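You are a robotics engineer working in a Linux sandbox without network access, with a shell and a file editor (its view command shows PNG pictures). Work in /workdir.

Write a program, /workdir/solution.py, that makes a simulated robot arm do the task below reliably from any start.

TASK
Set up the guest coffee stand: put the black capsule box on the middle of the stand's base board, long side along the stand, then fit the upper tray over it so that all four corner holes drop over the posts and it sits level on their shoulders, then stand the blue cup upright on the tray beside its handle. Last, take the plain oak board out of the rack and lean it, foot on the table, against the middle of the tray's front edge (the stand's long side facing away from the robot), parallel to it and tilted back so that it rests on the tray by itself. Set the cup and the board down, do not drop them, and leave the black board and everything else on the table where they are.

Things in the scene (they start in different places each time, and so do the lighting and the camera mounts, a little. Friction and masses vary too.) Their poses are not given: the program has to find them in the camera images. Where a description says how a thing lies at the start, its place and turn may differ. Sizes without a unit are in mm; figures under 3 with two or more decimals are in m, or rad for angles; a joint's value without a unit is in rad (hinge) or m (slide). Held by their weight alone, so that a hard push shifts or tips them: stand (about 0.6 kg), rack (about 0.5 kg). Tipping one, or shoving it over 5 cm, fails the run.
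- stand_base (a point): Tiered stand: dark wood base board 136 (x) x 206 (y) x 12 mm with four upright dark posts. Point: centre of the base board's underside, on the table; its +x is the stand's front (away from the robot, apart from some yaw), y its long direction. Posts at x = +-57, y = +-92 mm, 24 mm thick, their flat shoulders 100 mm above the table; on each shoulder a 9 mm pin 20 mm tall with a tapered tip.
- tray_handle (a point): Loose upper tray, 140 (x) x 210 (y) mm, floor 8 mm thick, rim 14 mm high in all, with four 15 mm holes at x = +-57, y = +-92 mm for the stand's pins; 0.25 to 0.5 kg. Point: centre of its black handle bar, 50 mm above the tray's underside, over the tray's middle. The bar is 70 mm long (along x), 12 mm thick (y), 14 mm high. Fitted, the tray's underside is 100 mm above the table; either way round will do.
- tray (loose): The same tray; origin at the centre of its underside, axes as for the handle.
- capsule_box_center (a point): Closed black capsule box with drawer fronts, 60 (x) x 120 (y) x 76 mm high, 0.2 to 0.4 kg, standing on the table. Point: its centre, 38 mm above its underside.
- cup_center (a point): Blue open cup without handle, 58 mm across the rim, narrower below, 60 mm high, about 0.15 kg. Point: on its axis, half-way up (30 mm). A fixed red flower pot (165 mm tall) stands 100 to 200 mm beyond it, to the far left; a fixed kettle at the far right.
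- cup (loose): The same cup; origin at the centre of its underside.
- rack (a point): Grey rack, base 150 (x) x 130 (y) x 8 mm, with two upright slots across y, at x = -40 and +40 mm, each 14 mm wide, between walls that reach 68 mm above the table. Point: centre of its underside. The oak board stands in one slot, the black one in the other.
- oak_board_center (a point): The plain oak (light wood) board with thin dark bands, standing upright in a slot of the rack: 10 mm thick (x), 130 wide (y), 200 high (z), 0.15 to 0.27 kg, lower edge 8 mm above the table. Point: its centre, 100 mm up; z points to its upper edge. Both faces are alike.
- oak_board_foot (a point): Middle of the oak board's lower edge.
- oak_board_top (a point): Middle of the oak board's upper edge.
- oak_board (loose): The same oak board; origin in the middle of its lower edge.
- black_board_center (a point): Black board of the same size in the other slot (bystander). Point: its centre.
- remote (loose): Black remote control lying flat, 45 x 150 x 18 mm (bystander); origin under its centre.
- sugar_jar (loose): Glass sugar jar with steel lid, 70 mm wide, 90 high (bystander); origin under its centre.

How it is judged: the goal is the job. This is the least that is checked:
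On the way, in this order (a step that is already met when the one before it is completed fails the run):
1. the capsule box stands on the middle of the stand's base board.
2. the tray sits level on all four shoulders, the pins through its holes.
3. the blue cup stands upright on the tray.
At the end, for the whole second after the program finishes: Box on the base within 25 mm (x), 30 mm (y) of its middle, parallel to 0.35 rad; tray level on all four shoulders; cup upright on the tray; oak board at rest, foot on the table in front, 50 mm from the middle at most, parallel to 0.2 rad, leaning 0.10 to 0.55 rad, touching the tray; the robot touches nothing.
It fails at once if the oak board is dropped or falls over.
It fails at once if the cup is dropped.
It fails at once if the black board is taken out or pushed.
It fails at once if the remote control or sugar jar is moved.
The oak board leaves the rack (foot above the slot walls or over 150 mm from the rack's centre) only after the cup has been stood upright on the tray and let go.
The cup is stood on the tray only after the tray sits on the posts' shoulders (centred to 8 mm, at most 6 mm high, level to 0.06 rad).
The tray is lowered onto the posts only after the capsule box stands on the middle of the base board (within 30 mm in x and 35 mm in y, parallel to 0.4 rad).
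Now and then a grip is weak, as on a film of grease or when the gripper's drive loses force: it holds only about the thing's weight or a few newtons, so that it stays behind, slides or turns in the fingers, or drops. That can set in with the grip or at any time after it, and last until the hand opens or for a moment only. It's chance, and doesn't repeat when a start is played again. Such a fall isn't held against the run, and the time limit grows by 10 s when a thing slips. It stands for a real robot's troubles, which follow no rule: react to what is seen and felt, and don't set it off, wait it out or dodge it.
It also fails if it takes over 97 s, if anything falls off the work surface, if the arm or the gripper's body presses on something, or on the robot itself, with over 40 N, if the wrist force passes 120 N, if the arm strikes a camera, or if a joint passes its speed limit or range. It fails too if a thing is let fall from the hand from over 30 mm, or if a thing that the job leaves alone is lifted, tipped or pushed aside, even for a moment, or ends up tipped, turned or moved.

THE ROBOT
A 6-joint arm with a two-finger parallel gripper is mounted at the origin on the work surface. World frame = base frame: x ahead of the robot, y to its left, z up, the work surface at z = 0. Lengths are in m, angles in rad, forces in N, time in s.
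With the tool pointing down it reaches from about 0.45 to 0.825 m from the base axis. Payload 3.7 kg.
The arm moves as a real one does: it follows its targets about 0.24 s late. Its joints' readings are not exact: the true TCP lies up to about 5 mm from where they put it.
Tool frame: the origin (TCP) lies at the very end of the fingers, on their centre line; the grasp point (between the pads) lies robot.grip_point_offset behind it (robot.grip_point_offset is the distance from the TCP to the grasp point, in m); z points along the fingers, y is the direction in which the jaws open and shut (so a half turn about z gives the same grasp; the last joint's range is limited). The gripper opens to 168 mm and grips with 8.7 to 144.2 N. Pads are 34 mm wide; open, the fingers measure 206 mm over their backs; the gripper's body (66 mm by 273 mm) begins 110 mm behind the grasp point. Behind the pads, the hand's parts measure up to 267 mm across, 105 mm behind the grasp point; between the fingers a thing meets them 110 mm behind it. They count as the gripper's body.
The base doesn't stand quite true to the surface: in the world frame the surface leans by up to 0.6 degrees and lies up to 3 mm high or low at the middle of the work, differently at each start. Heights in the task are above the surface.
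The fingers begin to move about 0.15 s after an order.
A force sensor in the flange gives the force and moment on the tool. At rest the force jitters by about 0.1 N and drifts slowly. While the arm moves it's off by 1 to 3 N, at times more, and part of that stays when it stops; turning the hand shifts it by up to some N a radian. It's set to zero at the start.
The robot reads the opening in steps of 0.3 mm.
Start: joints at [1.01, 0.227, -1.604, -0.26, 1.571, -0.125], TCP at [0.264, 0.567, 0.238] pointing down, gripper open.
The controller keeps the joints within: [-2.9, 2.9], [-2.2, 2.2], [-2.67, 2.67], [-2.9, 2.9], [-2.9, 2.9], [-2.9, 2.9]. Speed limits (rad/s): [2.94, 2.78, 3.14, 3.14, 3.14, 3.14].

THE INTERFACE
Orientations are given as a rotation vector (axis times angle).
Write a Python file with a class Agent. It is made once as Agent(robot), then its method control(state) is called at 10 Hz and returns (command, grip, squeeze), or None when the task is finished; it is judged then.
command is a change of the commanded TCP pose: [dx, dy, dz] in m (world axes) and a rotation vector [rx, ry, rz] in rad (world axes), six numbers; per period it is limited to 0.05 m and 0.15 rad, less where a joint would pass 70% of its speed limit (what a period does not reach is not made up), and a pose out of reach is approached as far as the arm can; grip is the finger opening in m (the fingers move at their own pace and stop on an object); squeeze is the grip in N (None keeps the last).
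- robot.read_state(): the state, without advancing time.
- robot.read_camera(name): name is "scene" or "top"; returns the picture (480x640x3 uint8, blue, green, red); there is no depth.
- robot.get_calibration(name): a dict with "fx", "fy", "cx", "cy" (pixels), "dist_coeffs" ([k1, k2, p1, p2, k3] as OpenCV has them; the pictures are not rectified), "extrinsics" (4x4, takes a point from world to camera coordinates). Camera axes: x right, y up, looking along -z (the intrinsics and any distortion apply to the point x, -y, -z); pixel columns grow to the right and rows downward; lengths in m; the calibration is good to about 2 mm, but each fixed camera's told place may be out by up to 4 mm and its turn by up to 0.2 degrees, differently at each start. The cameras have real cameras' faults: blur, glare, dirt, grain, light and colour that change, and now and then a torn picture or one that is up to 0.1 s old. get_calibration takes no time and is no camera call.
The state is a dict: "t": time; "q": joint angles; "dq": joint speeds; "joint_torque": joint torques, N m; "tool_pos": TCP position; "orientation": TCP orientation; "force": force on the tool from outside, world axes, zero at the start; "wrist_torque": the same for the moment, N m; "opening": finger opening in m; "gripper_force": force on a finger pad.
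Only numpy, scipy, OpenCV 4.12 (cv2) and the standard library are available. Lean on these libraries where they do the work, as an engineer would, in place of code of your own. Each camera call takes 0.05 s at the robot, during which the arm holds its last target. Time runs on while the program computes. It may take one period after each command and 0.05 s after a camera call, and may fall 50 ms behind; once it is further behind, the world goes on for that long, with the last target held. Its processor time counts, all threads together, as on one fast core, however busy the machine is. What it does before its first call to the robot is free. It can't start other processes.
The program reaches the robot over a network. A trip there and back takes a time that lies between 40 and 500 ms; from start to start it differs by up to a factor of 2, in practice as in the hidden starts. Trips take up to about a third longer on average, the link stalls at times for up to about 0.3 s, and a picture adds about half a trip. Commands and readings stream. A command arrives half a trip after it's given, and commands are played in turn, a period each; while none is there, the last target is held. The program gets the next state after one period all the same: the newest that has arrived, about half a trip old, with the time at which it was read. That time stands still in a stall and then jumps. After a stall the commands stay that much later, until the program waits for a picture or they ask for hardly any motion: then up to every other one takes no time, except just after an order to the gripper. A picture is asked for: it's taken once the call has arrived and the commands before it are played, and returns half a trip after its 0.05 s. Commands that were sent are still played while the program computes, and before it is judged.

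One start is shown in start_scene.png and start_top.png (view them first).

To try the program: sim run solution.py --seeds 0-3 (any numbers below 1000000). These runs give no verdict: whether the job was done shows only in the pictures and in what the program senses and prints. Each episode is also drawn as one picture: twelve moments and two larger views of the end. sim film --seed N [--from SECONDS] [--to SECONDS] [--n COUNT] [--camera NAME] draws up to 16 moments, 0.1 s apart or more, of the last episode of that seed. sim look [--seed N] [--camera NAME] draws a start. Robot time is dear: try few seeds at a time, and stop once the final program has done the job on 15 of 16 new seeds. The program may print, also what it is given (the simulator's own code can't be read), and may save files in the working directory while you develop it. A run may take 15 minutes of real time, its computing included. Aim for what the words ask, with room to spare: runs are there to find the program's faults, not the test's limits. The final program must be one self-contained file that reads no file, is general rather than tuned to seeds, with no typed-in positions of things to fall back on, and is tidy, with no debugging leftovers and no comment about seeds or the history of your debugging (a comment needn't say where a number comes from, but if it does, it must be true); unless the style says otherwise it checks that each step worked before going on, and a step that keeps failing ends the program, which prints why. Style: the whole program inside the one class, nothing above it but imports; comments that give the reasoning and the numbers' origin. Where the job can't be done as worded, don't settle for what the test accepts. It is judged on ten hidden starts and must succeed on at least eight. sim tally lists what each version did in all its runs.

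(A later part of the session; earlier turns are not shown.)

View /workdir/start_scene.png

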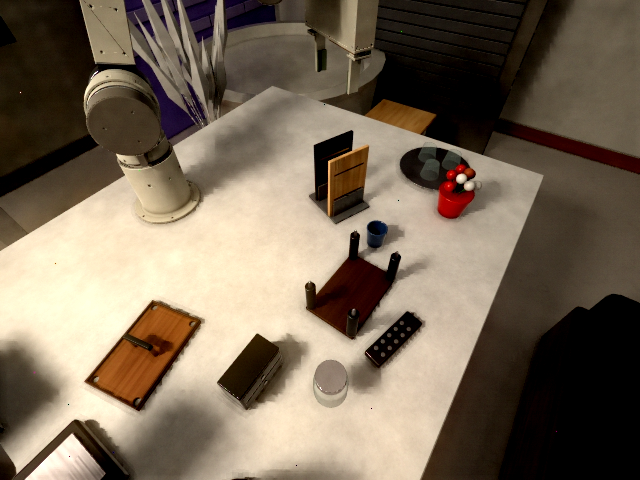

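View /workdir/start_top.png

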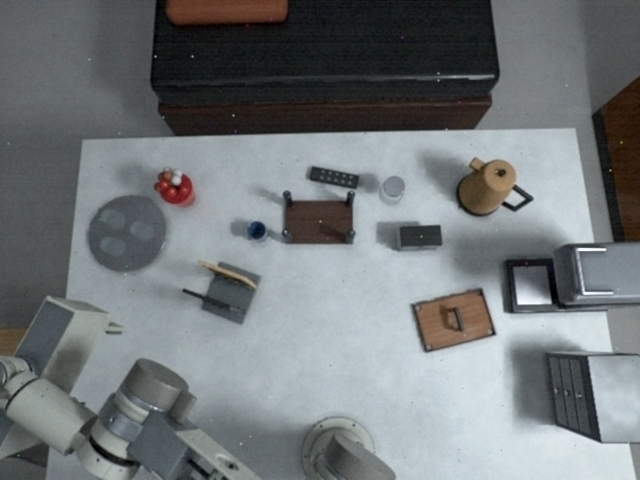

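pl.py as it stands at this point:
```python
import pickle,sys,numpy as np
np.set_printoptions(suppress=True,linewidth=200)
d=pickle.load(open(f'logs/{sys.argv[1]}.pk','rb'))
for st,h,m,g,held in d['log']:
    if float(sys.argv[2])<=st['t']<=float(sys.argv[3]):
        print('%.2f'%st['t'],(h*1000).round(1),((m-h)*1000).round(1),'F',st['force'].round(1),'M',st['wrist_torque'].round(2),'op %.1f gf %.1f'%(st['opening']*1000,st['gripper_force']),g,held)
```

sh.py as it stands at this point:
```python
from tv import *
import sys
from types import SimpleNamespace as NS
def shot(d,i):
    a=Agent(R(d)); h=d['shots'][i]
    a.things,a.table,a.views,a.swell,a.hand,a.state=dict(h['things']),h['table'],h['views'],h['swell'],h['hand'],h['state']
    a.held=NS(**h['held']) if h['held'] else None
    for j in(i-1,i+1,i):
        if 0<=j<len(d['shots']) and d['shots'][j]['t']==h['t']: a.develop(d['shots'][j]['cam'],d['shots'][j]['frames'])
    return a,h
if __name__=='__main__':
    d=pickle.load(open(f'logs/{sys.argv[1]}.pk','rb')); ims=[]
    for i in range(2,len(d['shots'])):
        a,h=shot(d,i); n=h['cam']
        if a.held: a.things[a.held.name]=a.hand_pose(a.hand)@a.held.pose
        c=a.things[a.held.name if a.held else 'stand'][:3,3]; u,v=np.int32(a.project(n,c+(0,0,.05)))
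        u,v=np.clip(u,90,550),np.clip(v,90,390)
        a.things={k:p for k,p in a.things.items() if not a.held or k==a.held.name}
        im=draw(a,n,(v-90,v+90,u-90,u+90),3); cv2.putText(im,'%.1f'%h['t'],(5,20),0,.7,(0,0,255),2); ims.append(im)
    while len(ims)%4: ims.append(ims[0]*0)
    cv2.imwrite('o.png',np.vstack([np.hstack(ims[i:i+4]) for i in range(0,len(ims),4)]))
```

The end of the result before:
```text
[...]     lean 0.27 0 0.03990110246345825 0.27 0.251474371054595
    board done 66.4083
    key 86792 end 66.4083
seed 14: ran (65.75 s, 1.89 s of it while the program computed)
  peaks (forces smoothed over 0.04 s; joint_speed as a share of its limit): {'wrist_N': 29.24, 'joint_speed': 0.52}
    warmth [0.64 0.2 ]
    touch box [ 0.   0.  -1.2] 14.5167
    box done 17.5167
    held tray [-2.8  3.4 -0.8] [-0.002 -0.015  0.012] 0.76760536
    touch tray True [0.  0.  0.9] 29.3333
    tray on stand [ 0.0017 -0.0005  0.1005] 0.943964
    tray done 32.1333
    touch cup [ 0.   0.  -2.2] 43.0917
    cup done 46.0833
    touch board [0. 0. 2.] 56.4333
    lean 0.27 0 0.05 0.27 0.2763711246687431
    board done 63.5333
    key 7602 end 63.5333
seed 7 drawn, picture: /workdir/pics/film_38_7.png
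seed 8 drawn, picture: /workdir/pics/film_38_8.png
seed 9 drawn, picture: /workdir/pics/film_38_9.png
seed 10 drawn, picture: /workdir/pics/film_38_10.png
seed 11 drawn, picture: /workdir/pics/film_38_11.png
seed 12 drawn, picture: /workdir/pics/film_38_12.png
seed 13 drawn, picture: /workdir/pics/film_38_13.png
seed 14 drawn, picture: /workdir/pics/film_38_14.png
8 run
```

```bash
cd /workdir; sim tally | tail -2; cat > gf.py <<'E'
import pickle,glob,numpy as np,sys
sq=dict(box=30,tray=45,cup=20,board=35)
for k in sys.argv[1:]:
    L=pickle.load(open(f'logs/{k}.pk','rb'))['log']; t0=None
    out=[]
    for i,(st,h,m,g,held) in enumerate(L):
        if held and not L[i-1][4]: t0=st['t']
        if held and st['gripper_force']<.7*sq[held]: out.append((held,round(st['t']-t0,1),round(st['gripper_force'],1),round(st['opening']*1000,1),round(m[2]*1000)))
    print(k,out[:1],out[1::4])
E
python3 gf.py 60449 81302 17936 38672 9879 88176 86792 7602 | sed 's/np.float64//g'; python3 pl.py 81302 68 73.2 | cut -c1-150; python3 - <<'E'
import cv2,numpy as np
ims=[cv2.imread(f'/workdir/pics/film_38_{i}.png')[675:] for i in range(7,15)]
ims=[np.hstack([i[80:330,130:450],i[100:350,800:1120]]) for i in ims]
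cv2.imwrite('/workdir/o.png',np.vstack([np.hstack(ims[i:i+2]) for i in range(0,8,2)]))
E
```

View /workdir/o.png

```text
version 6, dev.py: 8 runs, on seeds 7-14; peak wrist force 48 N, highest fall 3 mm, largest shift of a thing to be left alone 0 mm
The program as it stands hasn't run.
60449 [('cup', 0.2, 11.6, 55.6, 51)] [('cup', 0.3, 9.2, 53.8, 51), ('cup', 0.7, 9.1, 53.8, 89), ('cup', 1.1, 9.1, 53.8, 88), ('cup', 1.5, 9.1, 53.8, 80), ('cup', 1.9, 9.1, 53.8, 56), ('cup', 0.7, 10.3, 54.7, 100)]
81302 [('cup', 0.1, 4.3, 52.9, 37)] [('cup', 0.2, 3.8, 52.9, 37), ('cup', 0.6, 3.8, 53.5, 41)]
17936 [] []
38672 [] []
9879 [] []
88176 [] []
86792 [] []
7602 [] []
68.01 [ 656.2   28.   157.5 -176.8    5.4] [ 0.1 -0.  -3.6 -0.1 -0.5] F [ 0.9 -0.5  3.5] M [-0.36  0.03 -0.01] op 129.8 gf 35.0 0.0 board
68.11 [ 654.1   28.4  157.5 -176.8   -8.5] [ 1.7 -0.3 -3.8 -0.1 14.9] F [ 0.8 -0.1  2.1] M [-0.22 -0.03 -0.02] op 129.8 gf 35.0 0.0 board
68.22 [ 649.    29.3  157.4 -176.8  -42.1] [ 6.3 -1.2 -3.7 -0.1 49.9] F [ 1.   1.2 -2. ] M [-0.03  0.01  0.  ] op 129.8 gf 35.0 0.0 board
68.31 [ 643.9   30.2  157.4 -176.8  -75.7] [11.5 -2.1 -2.6 -0.  83.1] F [ 0.7  0.6 -1.6] M [-0.05 -0.02 -0.02] op 129.8 gf 35.0 0.0 board
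68.42 [ 641.8   30.6  157.3 -176.8  -89.6] [14.2 -2.5 -0.6 -0.1 90.6] F [ 2.7  0.9 -1.6] M [-0.04 -0.11  0.01] op 129.8 gf 35.0 0.0 board
68.51 [ 639.7   31.   157.1 -176.8 -103.5] [15.  -2.7  0.2  0.1 90.6] F [ 2.6  0.5 -1.5] M [-0.06 -0.06 -0.  ] op 129.8 gf 35.0 0.0 board
68.62 [ 634.6   31.9  156.6 -176.8 -137.1] [15.9 -2.9  0.5  0.  99.7] F [ 1.7  1.  -2.5] M [-0.03  0.11  0.  ] op 129.8 gf 35.0 0.0 board
68.72 [ 629.5   32.8  156.  -176.9 -170.7] [ 16.9  -2.9   1.5   0.4 109.7] F [ 0.8  1.2 -2.1] M [ 0.01  0.26 -0.  ] op 129.8 gf 35.0 0.0 board
68.82 [ 627.4   33.2  155.8 -176.9 -184.6] [ 16.2  -2.7   2.3   0.5 103.2] F [ 2.2  1.4 -1.2] M [0.   0.3  0.01] op 129.8 gf 35.0 0.0 board
68.91 [ 627.4   33.2  155.8 -176.9 -184.6] [13.7 -2.3  2.1  0.3 82.7] F [ 2.9  1.1 -1.8] M [0.   0.26 0.  ] op 129.8 gf 35.0 0.0 board
69.02 [ 627.4   33.2  155.8 -176.9 -184.6] [ 9.2 -1.6  1.2  0.3 54.1] F [ 1.8  0.8 -2. ] M [0.03 0.43 0.01] op 129.8 gf 35.0 0.0 board
69.12 [ 627.4   33.2  155.8 -176.9 -184.6] [ 4.8 -0.7  0.6  0.6 30.1] F [ 1.2  1.7 -2.3] M [ 0.06  0.6  -0.01] op 129.8 gf 35.0 0.0 board
69.22 [ 627.4   33.2  155.8 -176.9 -184.6] [ 2.  -0.1  0.4  0.8 14.4] F [ 0.5  0.7 -2.1] M [0.09 0.66 0.02] op 129.8 gf 35.0 0.0 board
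69.31 [ 627.4   33.2  155.8 -176.9 -184.6] [ 1.1 -0.   0.6  0.4  6.4] F [ 0.9  0.7 -1.7] M [0.07 0.64 0.01] op 129.8 gf 35.0 0.0 board
69.41 [ 627.4   33.2  155.8 -176.9 -184.6] [ 0.7 -0.   0.4  0.1  2.5] F [ 1.6  0.7 -1.9] M [0.08 0.62 0.01] op 129.8 gf 35.0 0.0 board
69.52 [ 627.4   33.2  155.8 -176.9 -184.6] [0.4 0.  0.1 0.  0.9] F [ 2.1  1.  -1.6] M [0.07 0.63 0.01] op 129.8 gf 35.0 0.0 board
69.62 [ 626.4   33.3  155.6 -176.9 -191.6] [ 1.3 -0.1  0.2  0.   7.2] F [ 1.7  1.  -1.6] M [0.06 0.62 0.01] op 129.8 gf 35.0 0.0 board
69.72 [ 625.3   33.5  155.5 -176.9 -198.6] [ 2.3 -0.3  0.5  0.  13.7] F [ 2.1  0.7 -1.7] M [0.08 0.61 0.03] op 129.8 gf 35.0 0.0 board
69.82 [ 624.3   33.7  155.3 -176.9 -205.6] [ 3.3 -0.4  0.7  0.  20.4] F [ 2.1  0.5 -1.8] M [0.08 0.61 0.03] op 129.8 gf 35.0 0.0 board
69.92 [ 623.2   33.9  155.1 -176.9 -212.6] [ 4.2 -0.6  1.  -0.  25. ] F [ 2.   0.9 -1.5] M [0.07 0.58 0.02] op 129.8 gf 35.0 0.0 board
70.01 [ 622.2   34.1  154.9 -176.9 -219.6] [ 4.5 -0.7  1.  -0.  28.1] F [ 2.   0.9 -1.8] M [0.07 0.62 0.02] op 129.8 gf 35.0 0.0 board
70.12 [ 621.1   34.3  154.7 -176.9 -226.6] [ 4.5 -0.6  0.9  0.  29.1] F [ 2.1  1.  -2.5] M [0.08 0.64 0.02] op 129.8 gf 35.0 0.0 board
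70.22 [ 620.1   34.5  154.5 -176.9 -233.6] [ 4.6 -0.6  1.   0.  29.5] F [ 2.4  0.3 -1.7] M [0.08 0.66 0.03] op 129.8 gf 35.0 0.0 board
70.31 [ 619.1   34.6  154.3 -176.9 -240.6] [ 4.7 -0.7  1.1  0.  30.2] F [ 2.   0.8 -1. ] M [0.07 0.7  0.02] op 129.8 gf 35.0 0.0 board
70.42 [ 618.    34.8  154.  -176.9 -247.6] [ 4.7 -0.7  1.2 -0.  29.5] F [ 3.   0.5 -0.5] M [ 0.04  0.34 -0.05] op 129.8 gf 35.0 0.0 board
70.52 [ 617.    35.   153.8 -176.9 -254.6] [ 4.8 -0.7  1.3  0.  29.3] F [ 2.6  0.5 -0.6] M [0.05 0.44 0.01] op 129.8 gf 35.0 0.0 board
70.62 [ 615.9   35.2  153.5 -176.9 -261.6] [ 4.7 -0.7  1.2  0.  29.6] F [ 2.5  1.  -1.3] M [0.05 0.44 0.  ] op 129.8 gf 35.0 0.0 board
70.72 [ 614.9   35.4  153.3 -176.9 -268.6] [ 4.7 -0.7  1.2  0.  29.7] F [ 2.3  0.9 -1.2] M [0.05 0.45 0.  ] op 129.8 gf 35.0 0.0 board
70.82 [ 613.9   35.6  153.  -176.9 -275.6] [ 4.7 -0.7  1.3  0.  29.7] F [ 2.5  0.4 -0.7] M [0.04 0.46 0.  ] op 129.8 gf 35.0 0.0 board
70.91 [ 612.8   35.8  152.8 -176.9 -282.6] [ 4.8 -0.7  1.3  0.  30.3] F [ 3.   0.8 -0.1] M [0.04 0.48 0.01] op 129.8 gf 35.0 0.0 board
71.02 [ 611.8   35.9  152.5 -176.9 -289.6] [ 4.7 -0.7  1.3 -0.  29.7] F [ 2.9  1.  -0.5] M [0.04 0.47 0.  ] op 129.8 gf 35.0 0.0 board
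71.12 [ 610.8   36.1  152.2 -176.9 -296.6] [ 4.7 -0.7  1.4  0.  29.7] F [ 2.9  0.8 -0.3] M [0.03 0.49 0.01] op 129.8 gf 35.0 0.0 board
71.21 [ 609.8   36.3  151.9 -176.9 -303.6] [ 4.8 -0.7  1.6 -0.  30. ] F [ 3.7  0.7 -0.8] M [0.04 0.51 0.  ] op 129.8 gf 35.0 0.0 board
71.30 [ 608.7   36.5  151.6 -176.9 -310.6] [ 4.9 -0.7  1.9 -0.  30.3] F [ 3.1  0.1 -1.7] M [0.05 0.55 0.01] op 129.8 gf 35.0 0.0 board
71.42 [ 607.7   36.7  151.3 -176.9 -317.6] [ 4.8 -0.7  2.1 -0.  28.7] F [ 3.6  0.2 -0.8] M [0.02 0.53 0.01] op 129.8 gf 35.0 0.0 board
71.52 [ 606.7   36.9  151.  -176.9 -324.6] [ 4.8 -0.7  2.  -0.  28.7] F [ 3.   0.6 -0.4] M [0.03 0.51 0.  ] op 129.8 gf 35.0 0.0 board
71.62 [ 605.7   37.   150.7 -176.9 -331.6] [ 4.7 -0.7  1.8  0.  29.3] F [2.9 0.6 0.1] M [0.04 0.54 0.  ] op 129.8 gf 35.0 0.0 board
71.72 [ 604.7   37.2  150.4 -176.9 -338.6] [ 4.6 -0.6  1.6  0.  29.6] F [3.  0.6 0.5] M [0.05 0.55 0.  ] op 129.8 gf 35.0 0.0 board
71.82 [ 603.6   37.4  150.1 -176.9 -345.6] [ 4.6 -0.6  1.6  0.  29.6] F [2.4 0.7 0.3] M [ 0.05  0.54 -0.01] op 129.8 gf 35.0 0.0 board
71.92 [ 602.6   37.6  149.7 -176.9 -352.6] [ 4.6 -0.6  1.6  0.  29.7] F [ 2.5  0.5 -0.1] M [ 0.07  0.54 -0.01] op 129.8 gf 35.0 0.0 board
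72.02 [ 601.6   37.8  149.4 -176.9 -359.6] [ 4.6 -0.6  1.6  0.  29.8] F [ 3.   0.3 -0.2] M [0.07 0.57 0.01] op 129.8 gf 35.0 0.0 board
72.12 [ 604.9   37.2  150.5 -176.9 -336.9] [ 0.3  0.1  0.2 -0.   0. ] F [ 5.5  0.7 -1.2] M [ 0.02 -0.02  0.02] op 129.8 gf 35.0 0.0 board
72.22 [ 605.3   37.1  151.1 -176.9 -325.6] [ -0.9   0.3  -0.5  -0.1 -18.8] F [ 6.2  0.6 -0.8] M [-0.01 -0.19  0.02] op 129.8 gf 35.0 0.0 board
72.32 [ 606.1   37.   152.4 -176.9 -298.2] [ -2.7   0.6  -2.1  -0.1 -53. ] F [7.4 0.8 2.2] M [-0.11 -0.82  0.02] op 129.8 gf 35.0 0.0 board
72.42 [ 607.    36.8  153.8 -176.9 -270.9] [ -3.5   0.8  -3.8  -0.1 -79.4] F [7.2 0.2 8.7] M [-0.28 -1.41 -0.02] op 129.8 gf 35.0 0.0 board
72.51 [ 607.3   36.7  154.4 -176.9 -259.6] [ -3.3   0.8  -4.5  -0.2 -82.1] F [ 5.3 -0.   6.5] M [-0.16 -0.93 -0.05] op 129.8 gf 35.0 0.0 board
72.61 [ 607.3   36.7  154.  -176.9 -259.6] [ -2.7   0.7  -4.1  -0.5 -66.8] F [ 5.2 -0.6  5.3] M [-0.3  -0.8  -0.09] op 129.8 gf 35.0 0.0 board
72.72 [ 607.3   36.7  153.3 -176.9 -259.6] [ -2.    0.6  -2.8  -0.6 -43. ] F [ 5.  -0.3 -0.6] M [-0.16 -0.18 -0.04] op 129.8 gf 35.0 0.0 board
72.81 [ 607.3   36.7  152.5 -176.9 -259.6] [ -1.6   0.7  -1.2  -0.4 -23.9] F [ 2.5  0.3 -1.1] M [ 0.03  0.61 -0.  ] op 129.8 gf 35.0 0.0 board
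72.92 [ 607.3   36.7  152.2 -176.9 -259.6] [ -1.1   0.7   0.2  -0.2 -10.2] F [ 1.6  1.  -1.4] M [ 0.13  0.87 -0.01] op 129.8 gf 35.0 0.0 board
73.02 [ 607.3   36.7  152.2 -176.9 -259.6] [-0.8  0.7  0.4  0.2 -4.1] F [ 1.6  1.2 -1.6] M [0.12 0.86 0.  ] op 129.8 gf 35.0 0.0 board
73.12 [ 607.3   36.7  152.2 -176.9 -259.6] [-0.6  0.5  0.3  0.1 -1.4] F [ 1.6  1.2 -2.2] M [ 0.12  0.88 -0.01] op 129.8 gf 35.0 0.158 None
```

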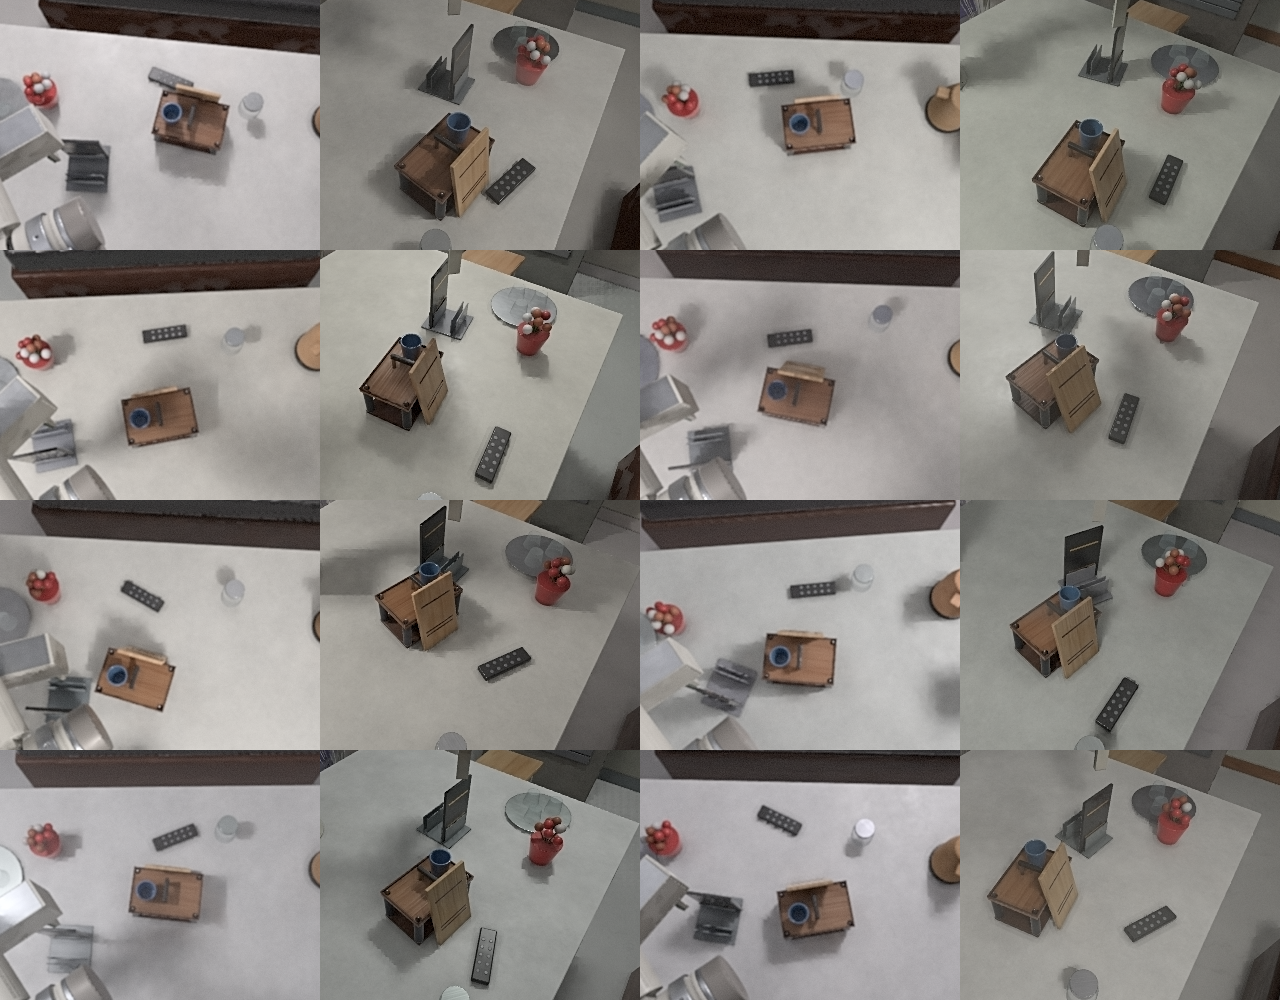

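```bash
cd /workdir; cat > ver.py <<'E'
from sh import *
np.set_printoptions(suppress=True,linewidth=220,precision=2)
def evidence(a,name,pose,cams=('scene','top')):
    out=[]
    for c in cams:
        hull=a.hulls(c,a.shapes[name].parts[:1],pose)[0]
        pts,n=a.along(*hull); px=a.project(c,a.apply(pose,pts))
        im=a.root[c]
        d=cv2.remap(im,np.float32(px+n)[None],None,1)[0]-cv2.remap(im,np.float32(px-n)[None],None,1)[0]
        out.append(np.clip(np.linalg.norm(d,axis=1)/.2,0,1).mean())
    return np.array(out)
for k in sys.argv[1:]:
    d=pickle.load(open(f'logs/{k}.pk','rb'))
    a,h=shot(d,len(d['shots'])-1); a.root={c:np.sqrt(p) for c,p in a.pictures.items()}
    side=(np.linalg.inv(a.things['stand'])@a.things['board'])[1,3]
    L=np.arange(0,.6,.015)
    E=np.array([[evidence(a,'board',a.leaning(l,side+s,l)) for s in(-.006,-.003,0,.003,.006)] for l in L])
    i,j=np.unravel_index(E.sum(2).argmax(),E.shape[:2]); m=E.sum(2).max(1)
    print(k,'lean',L[i].round(3),j,E[i,j],'scene',L[E[...,0].max(1).argmax()].round(3),'top',L[E[...,1].max(1).argmax()].round(3),'2nd',m[abs(L-L[i])>.07].max().round(2))
    st=a.things['stand']
    cm=a.shapes['cup'].marks[0][2]
    print('   cup blue',a.cue('blue',a.things['cup'],cm).round(2),'other side',a.cue('blue',st@a.pose((0,-.053,.108)),cm).round(2),end=' ')
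    a,h=shot(d,3);  a.root={c:np.sqrt(p) for c,p in a.pictures.items()}
    top=[(x,y,76) for x in(-18,0,18) for y in(-45,0,45)]; b=a.things['box']
    a0,_=shot(d,1); a0.table,a0.views=a.table,a.views; a0.root={c:np.sqrt(p) for c,p in a0.pictures.items()}
    print('box warm',a.cue('warm',b,top).round(2),'empty',a0.cue('warm',b,top).round(2),'evid',evidence(a,'box',b),'empty',evidence(a0,'box',b))
E
M=v2 python3 ver.py 60449 81302 17936 38672 9879 88176 86792 7602 2472 64327; sim film --seed 10 --from 67 --to 76 --n 12
```

```text
60449 lean 0.18 1 [0.92 0.56] scene 0.18 top 0.33 2nd 1.41
   cup blue 0.81 other side 0.0 box warm 0.0 empty 0.78 evid [0.42 0.53] empty [0.2  0.12]
81302 lean 0.405 1 [0.94 0.82] scene 0.405 top 0.405 2nd 1.33
   cup blue 0.71 other side 0.0 box warm 0.0 empty 0.7 evid [0.72 0.77] empty [0.39 0.08]
17936 lean 0.27 1 [0.92 0.84] scene 0.27 top 0.3 2nd 1.21
   cup blue 0.95 other side 0.0 box warm 0.04 empty 0.97 evid [0.81 0.86] empty [0.31 0.13]
38672 lean 0.255 3 [0.96 0.72] scene 0.255 top 0.24 2nd 1.25
   cup blue 0.68 other side 0.0 box warm 0.04 empty 0.74 evid [0.73 0.43] empty [0.4 0.1]
9879 lean 0.27 0 [0.97 0.67] scene 0.255 top 0.285 2nd 1.35
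   cup blue 0.53 other side 0.0 box warm 0.07 empty 0.44 evid [0.29 0.21] empty [0.22 0.05]
88176 lean 0.255 2 [0.89 0.84] scene 0.255 top 0.27 2nd 1.3
   cup blue 0.98 other side 0.0 box warm 0.11 empty 0.74 evid [0.71 0.48] empty [0.32 0.05]
86792 lean 0.27 2 [0.94 0.9 ] scene 0.255 top 0.27 2nd 1.21
   cup blue 0.88 other side 0.0 box warm 0.06 empty 0.79 evid [0.7  0.42] empty [0.43 0.07]
7602 lean 0.27 4 [0.97 0.72] scene 0.27 top 0.27 2nd 1.26
   cup blue 0.68 other side 0.0 box warm 0.03 empty 0.54 evid [0.83 0.46] empty [0.39 0.07]
2472 lean 0.165 4 [0.66 0.49] scene 0.195 top 0.3 2nd 1.14
   cup blue 0.85 other side 0.0 box warm 0.0 empty 0.38 evid [0.18 0.48] empty [0.17 0.11]
64327 lean 0.255 2 [0.96 0.92] scene 0.27 top 0.255 2nd 1.4
   cup blue 0.93 other side 0.0 box warm 0.01 empty 0.68 evid [0.49 0.23] empty [0.34 0.06]
picture: /workdir/pics/part_0_10.png
```

```bash
cd /workdir; M=v2 python3 sh.py 81302; python3 pl.py 81302 58.5 68 | awk 'NR%3==0' | cut -c1-150
```

View /workdir/pics/part_0_10.png

View /workdir/o.png

```text
58.72 [419.6 326.6 255.5 227.3   4.8] [  0.7  12.3   0.9 304.7  -0.5] F [0.2 1.3 0.3] M [-0.04 -0.    0.  ] op 158.1 gf 0.0 0.158 None
59.02 [419.4 323.9 255.4 158.5   5. ] [  0.4   5.6   0.5 141.   -0.4] F [ 0.5  1.3 -0.4] M [-0.04 -0.01 -0.  ] op 158.1 gf 0.0 0.158 None
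59.32 [419.4 323.9 210.4 158.5   5. ] [ 0.2  1.1 45.2 24.3 -0.8] F [0.5 1.8 0.1] M [-0.05 -0.01 -0.03] op 158.1 gf 0.0 0.158 None
59.62 [419.4 323.9 165.4 158.5   5. ] [ 1.3  1.  66.   2.3 -5.2] F [1.5 1.8 1.3] M [-0.04  0.   -0.  ] op 158.1 gf 0.0 0.158 None
59.91 [419.4 323.9 165.4 158.5   5. ] [-0.4 -0.1 12.7  0.3  3.2] F [ 0.5  0.5 -1.5] M [-0.04 -0.01 -0.  ] op 158.1 gf 0.0 0.158 None
60.21 [419.4 323.9 165.4 158.5   5. ] [ 0.4  0.4  2.2  0.1 -1.9] F [0.7 0.9 0.3] M [-0.02 -0.01  0.  ] op 158.1 gf 0.0 0.158 None
60.52 [419.4 323.9 165.4 158.5   5. ] [ 0.2  0.2  0.6 -0.  -1.2] F [0.3 1.4 0.3] M [-0.05 -0.01 -0.01] op 158.1 gf 0.0 0.0 None
60.82 [419.4 323.9 165.4 158.5   5. ] [ 0.2  0.1  0.3 -0.1 -0.9] F [0.  0.7 0.7] M [-0.2   0.04  0.  ] op 129.8 gf 35.0 0.0 None
61.11 [419.4 323.9 188.5 158.5   5. ] [  0.2   0.1 -22.9  -0.2  -0.9] F [1.1 0.4 1.6] M [-0.25 -0.02 -0.  ] op 129.8 gf 35.0 0.0 board
61.42 [419.4 323.9 229.4 158.5   5. ] [ -1.   -0.4 -55.   -0.1   4.1] F [ 0.4  0.7 -3.2] M [-0.01 -0.02  0.  ] op 129.8 gf 35.0 0.0 board
61.71 [419.4 323.9 245.1 158.5   5. ] [  0.5   0.4 -33.9  -0.1  -1.1] F [-0.1  0.7 -2.3] M [-0.02 -0.01  0.01] op 129.8 gf 35.0 0.0 board
62.01 [419.4 323.9 303.  158.5   5. ] [  0.3   0.3 -65.1  -0.2  -1.4] F [ 0.9  1.1 -2.2] M [-0.02 -0.02  0.  ] op 129.8 gf 35.0 0.0 board
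62.32 [419.4 323.9 360.9 158.5   5. ] [ -0.    0.2 -86.9  -0.1   3. ] F [ 0.4  1.3 -3.8] M [-0.01 -0.03  0.  ] op 129.8 gf 35.0 0.0 board
62.62 [434.2 314.7 365.7 141.9   5. ] [-13.5  10.1 -27.8  16.5  -1.9] F [ 1.   1.4 -1.1] M [-0.01 -0.02  0.  ] op 129.8 gf 35.0 0.0 board
62.92 [501.  263.1 365.7  63.6   5.1] [-76.3  58.3  -1.7  89.6  -2.7] F [-0.9  2.2 -1.8] M [0.11 0.19 0.  ] op 129.8 gf 35.0 0.0 board
63.22 [583.5 168.9 365.7 -46.4   5.2] [-113.3  120.3   -0.2  147.1   -0.1] F [-0.3  2.2 -1.1] M [ 0.14  0.11 -0.  ] op 129.8 gf 35.0 0.0 board
63.51 [ 639.1   70.4  365.7 -140.2    5.4] [-92.8 146.3  -0.3 145.3   1. ] F [ 2.5  0.8 -2. ] M [ 0.08 -0.06 -0.01] op 129.8 gf 35.0 0.0 board
63.81 [ 656.2   28.   365.7 -176.8    5.4] [-40.3  88.3  -1.3  76.6   2.4] F [ 1.4  0.7 -1.3] M [-0.15 -0.17 -0.02] op 129.8 gf 35.0 0.0 board
64.11 [ 656.2   28.   350.4 -176.8    5.4] [-6.4 15.1 13.  10.   3.4] F [ 2.  -0.7 -1.9] M [-0.37 -0.15 -0.01] op 129.8 gf 35.0 0.0 board
64.42 [ 656.2   28.   309.2 -176.8    5.4] [-0.   2.6 50.7  2.7 -2.7] F [1.6 1.  0.1] M [-0.05 -0.01  0.01] op 129.8 gf 35.0 0.0 board
64.72 [ 656.2   28.   254.3 -176.8    5.4] [ 0.3  1.1 74.1  1.5 -0.6] F [ 0.7  0.5 -1.2] M [-0.05 -0.01  0.  ] op 129.8 gf 35.0 0.0 board
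65.00 [ 656.2   28.   202.2 -176.8    5.4] [ 0.6  1.1 81.3  1.5 -2.5] F [ 0.7  0.7 -0.9] M [-0.06 -0.   -0.02] op 129.8 gf 35.0 0.0 board
65.31 [ 656.2   28.   168.6 -176.8    5.4] [ 0.4  1.1 58.9  1.5 -1.1] F [ 1.4  1.7 -2.8] M [-0.05  0.   -0.01] op 129.8 gf 35.0 0.0 board
65.62 [ 656.2   28.   161.7 -176.8    5.4] [-0.2  1.1 21.4  1.5  0.4] F [ 0.7  0.8 -2.5] M [-0.04 -0.    0.  ] op 129.8 gf 35.0 0.0 board
65.92 [ 656.2   28.   161.7 -176.8    5.4] [-0.   0.4  2.8  0.4 -0.1] F [ 1.2  0.8 -2.1] M [-0.05  0.01  0.01] op 129.8 gf 35.0 0.0 board
66.21 [ 656.2   28.   160.5 -176.8    5.4] [ 0.3  0.1  2.2  0.  -1.6] F [ 1.3  1.1 -1.1] M [-0.06  0.02 -0.  ] op 129.8 gf 35.0 0.0 board
66.52 [ 656.2   28.   158.7 -176.8    5.4] [ 0.2  0.1  2.8 -0.  -0.9] F [ 1.5  1.2 -1.2] M [-0.05  0.01 -0.01] op 129.8 gf 35.0 0.0 board
66.82 [ 656.2   28.   156.9 -176.8    5.4] [ 0.1  0.1  2.7 -0.  -0.5] F [ 1.6  1.2 -1.6] M [-0.06  0.    0.  ] op 129.8 gf 35.0 0.0 board
67.12 [ 656.2   28.   155.1 -176.8    5.4] [ 0.1  0.1  2.8 -0.  -0.5] F [ 1.6  1.  -2.1] M [-0.04 -0.    0.  ] op 129.8 gf 35.0 0.0 board
67.41 [ 656.2   28.   153.3 -176.8    5.4] [ 0.1  0.1  2.8 -0.  -0.5] F [ 1.3  1.4 -1.2] M [-0.06  0.01 -0.01] op 129.8 gf 35.0 0.0 board
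67.71 [ 656.2   28.   155.  -176.8    5.4] [ 0.5  0.  -0.1  0.  -1.9] F [ 1.  -0.4  3.4] M [-0.36  0.08  0.01] op 129.8 gf 35.0 0.0 board
```

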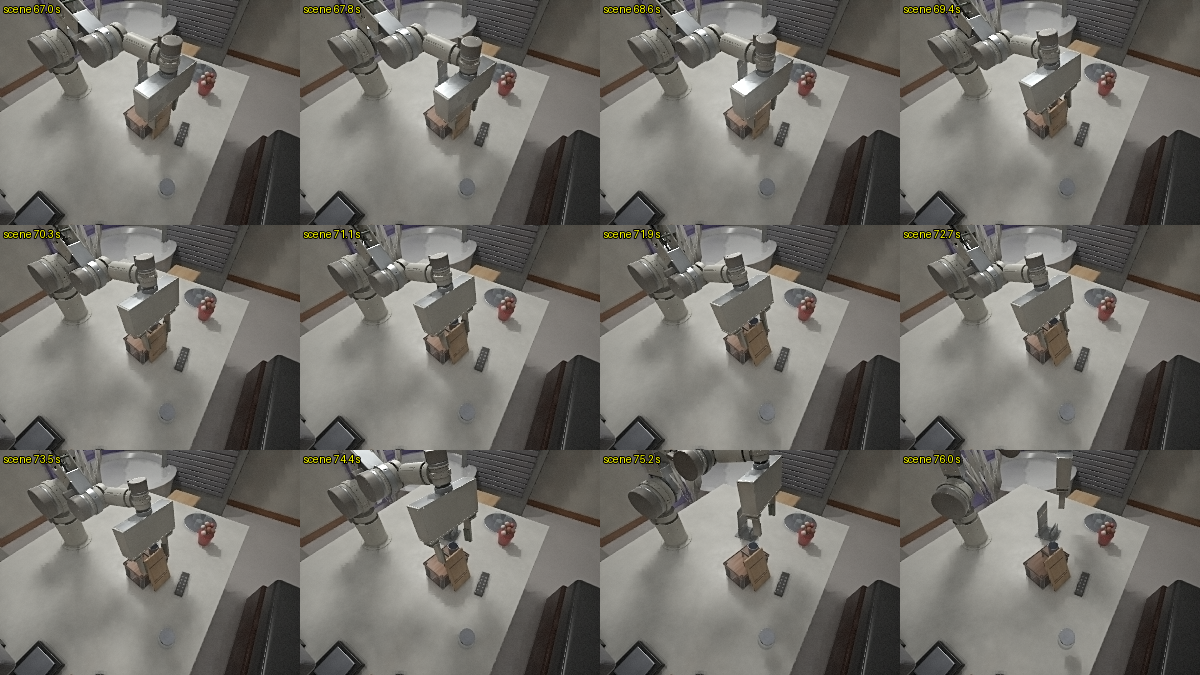

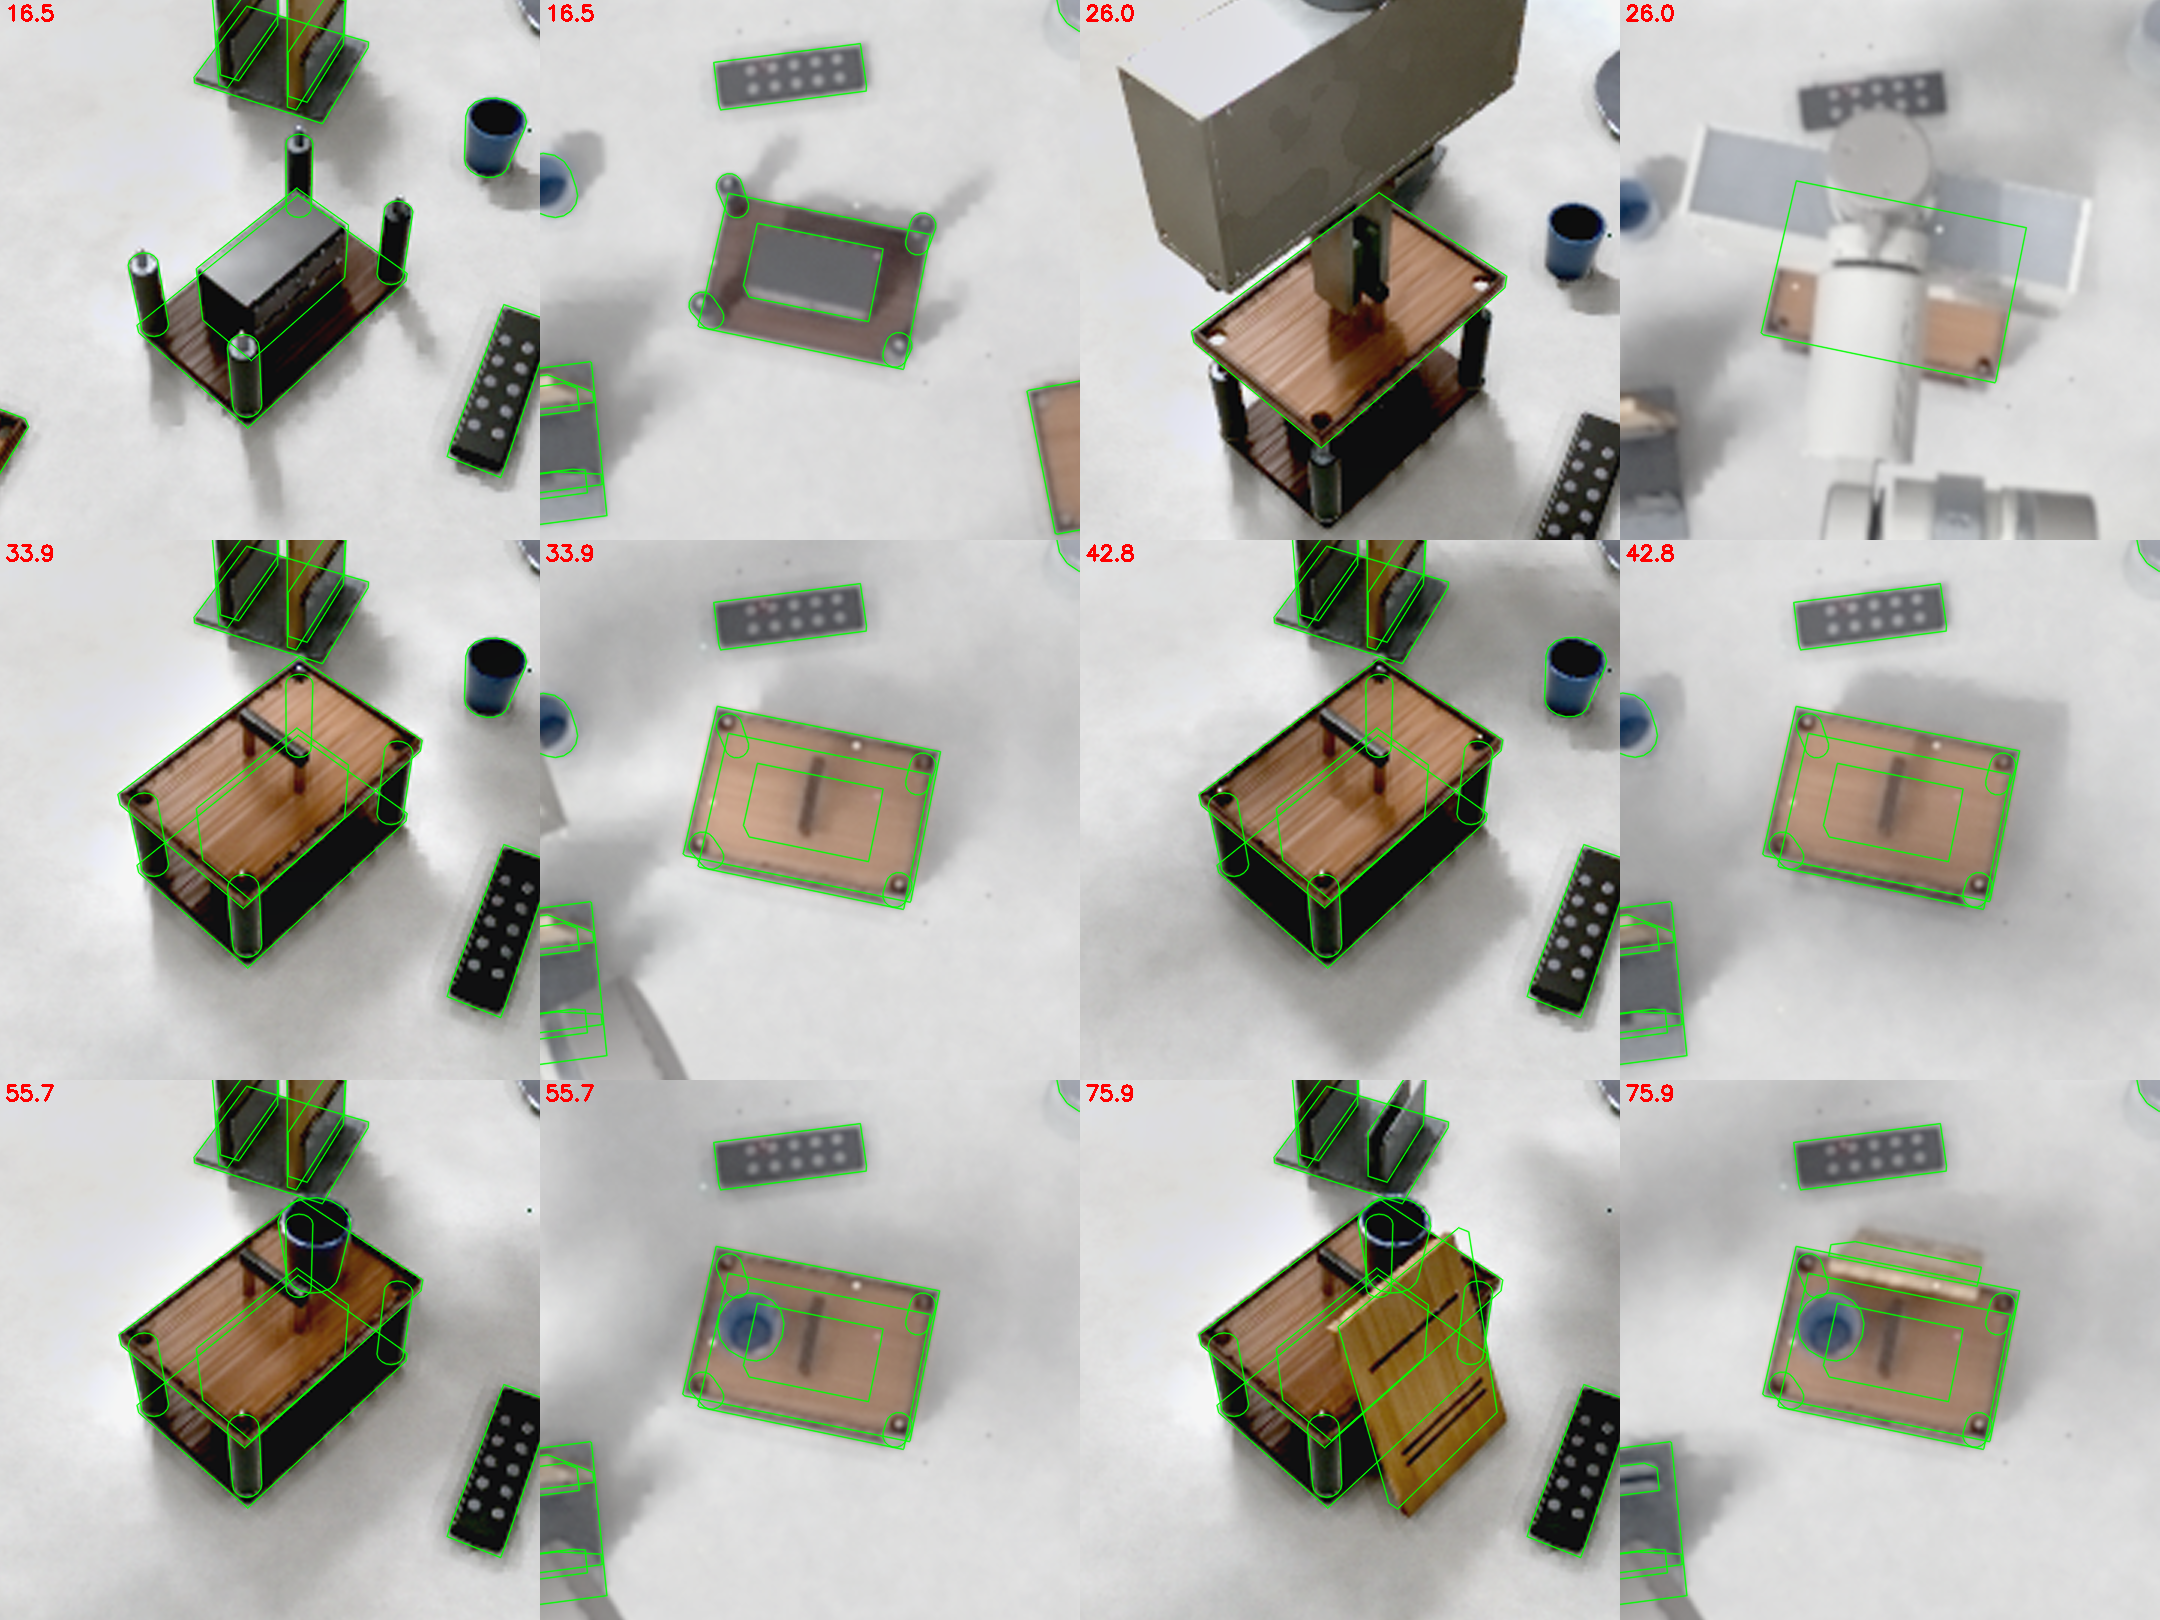

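```bash
cd /workdir; cat > mom.py <<'E'
import pickle,numpy as np,sys
np.set_printoptions(linewidth=250,precision=2,suppress=True)
for k in sys.argv[1:]:
    L=[l for l in pickle.load(open(f'logs/{k}.pk','rb'))['log'] if l[4]=='board']
    p=np.array([l[1][4] for l in L]); i=np.nonzero(abs(np.diff(p)+.007)<2e-4)[0][0]
    y=L[i][1][3]; M=np.array([l[0]['wrist_torque']@(-np.sin(y),np.cos(y),0) for l in L[i:]])
    print(k,M-M[0])
E
python3 mom.py 60449 81302 17936 38672 9879 88176 86792 7602
```

```text
60449 [ 0.    0.    0.    0.   -0.01 -0.02  0.02  0.03  0.06  0.1   0.12  0.14  0.16  0.18  0.2  -0.23 -0.47 -0.63 -0.75 -1.01  0.18  0.18  0.28  0.35  0.34]
81302 [ 0.   -0.01 -0.01 -0.02 -0.04 -0.    0.02  0.03  0.07 -0.29 -0.19 -0.18 -0.18 -0.17 -0.15 -0.16 -0.14 -0.12 -0.08 -0.1  -0.12 -0.09 -0.08 -0.09 -0.09 -0.06 -0.65 -0.82 -1.45 -2.06 -1.58 -1.47 -0.83 -0.02  0.25  0.24]
17936 [ 0.    0.01  0.    0.   -0.03  0.01  0.05  0.07  0.09  0.12  0.13  0.16  0.17  0.2   0.22 -0.46 -0.69 -0.95 -1.41 -0.09  0.25  0.24]
38672 [ 0.    0.   -0.   -0.01 -0.01  0.02  0.04  0.06  0.08  0.1   0.13  0.15  0.17  0.2  -0.65 -0.82 -1.53 -1.38 -0.05  0.22  0.11]
9879 [ 0.    0.    0.    0.   -0.02  0.02  0.05  0.07  0.09  0.11  0.13  0.16  0.17  0.21  0.22  0.24  0.26  0.26 -0.82 -1.14 -1.25 -1.94 -2.24 -1.44 -0.84 -0.04  0.26]
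88176 [ 0.    0.   -0.01 -0.02 -0.01  0.04  0.06  0.09  0.11  0.14  0.18  0.2  -0.5  -0.62 -1.36 -1.13  0.12  0.16  0.26  0.28  0.28]
86792 [ 0.    0.    0.    0.   -0.03  0.01  0.06  0.08  0.11  0.12  0.15  0.16  0.19 -0.54 -0.7  -1.22 -1.43 -0.    0.32  0.21  0.24  0.25]
7602 [ 0.   -0.01 -0.01 -0.03 -0.01  0.02  0.04  0.07  0.09  0.12  0.14  0.17  0.19  0.2   0.24 -0.28 -0.45 -0.5  -0.97 -0.91 -0.49 -0.1   0.11  0.24]
```

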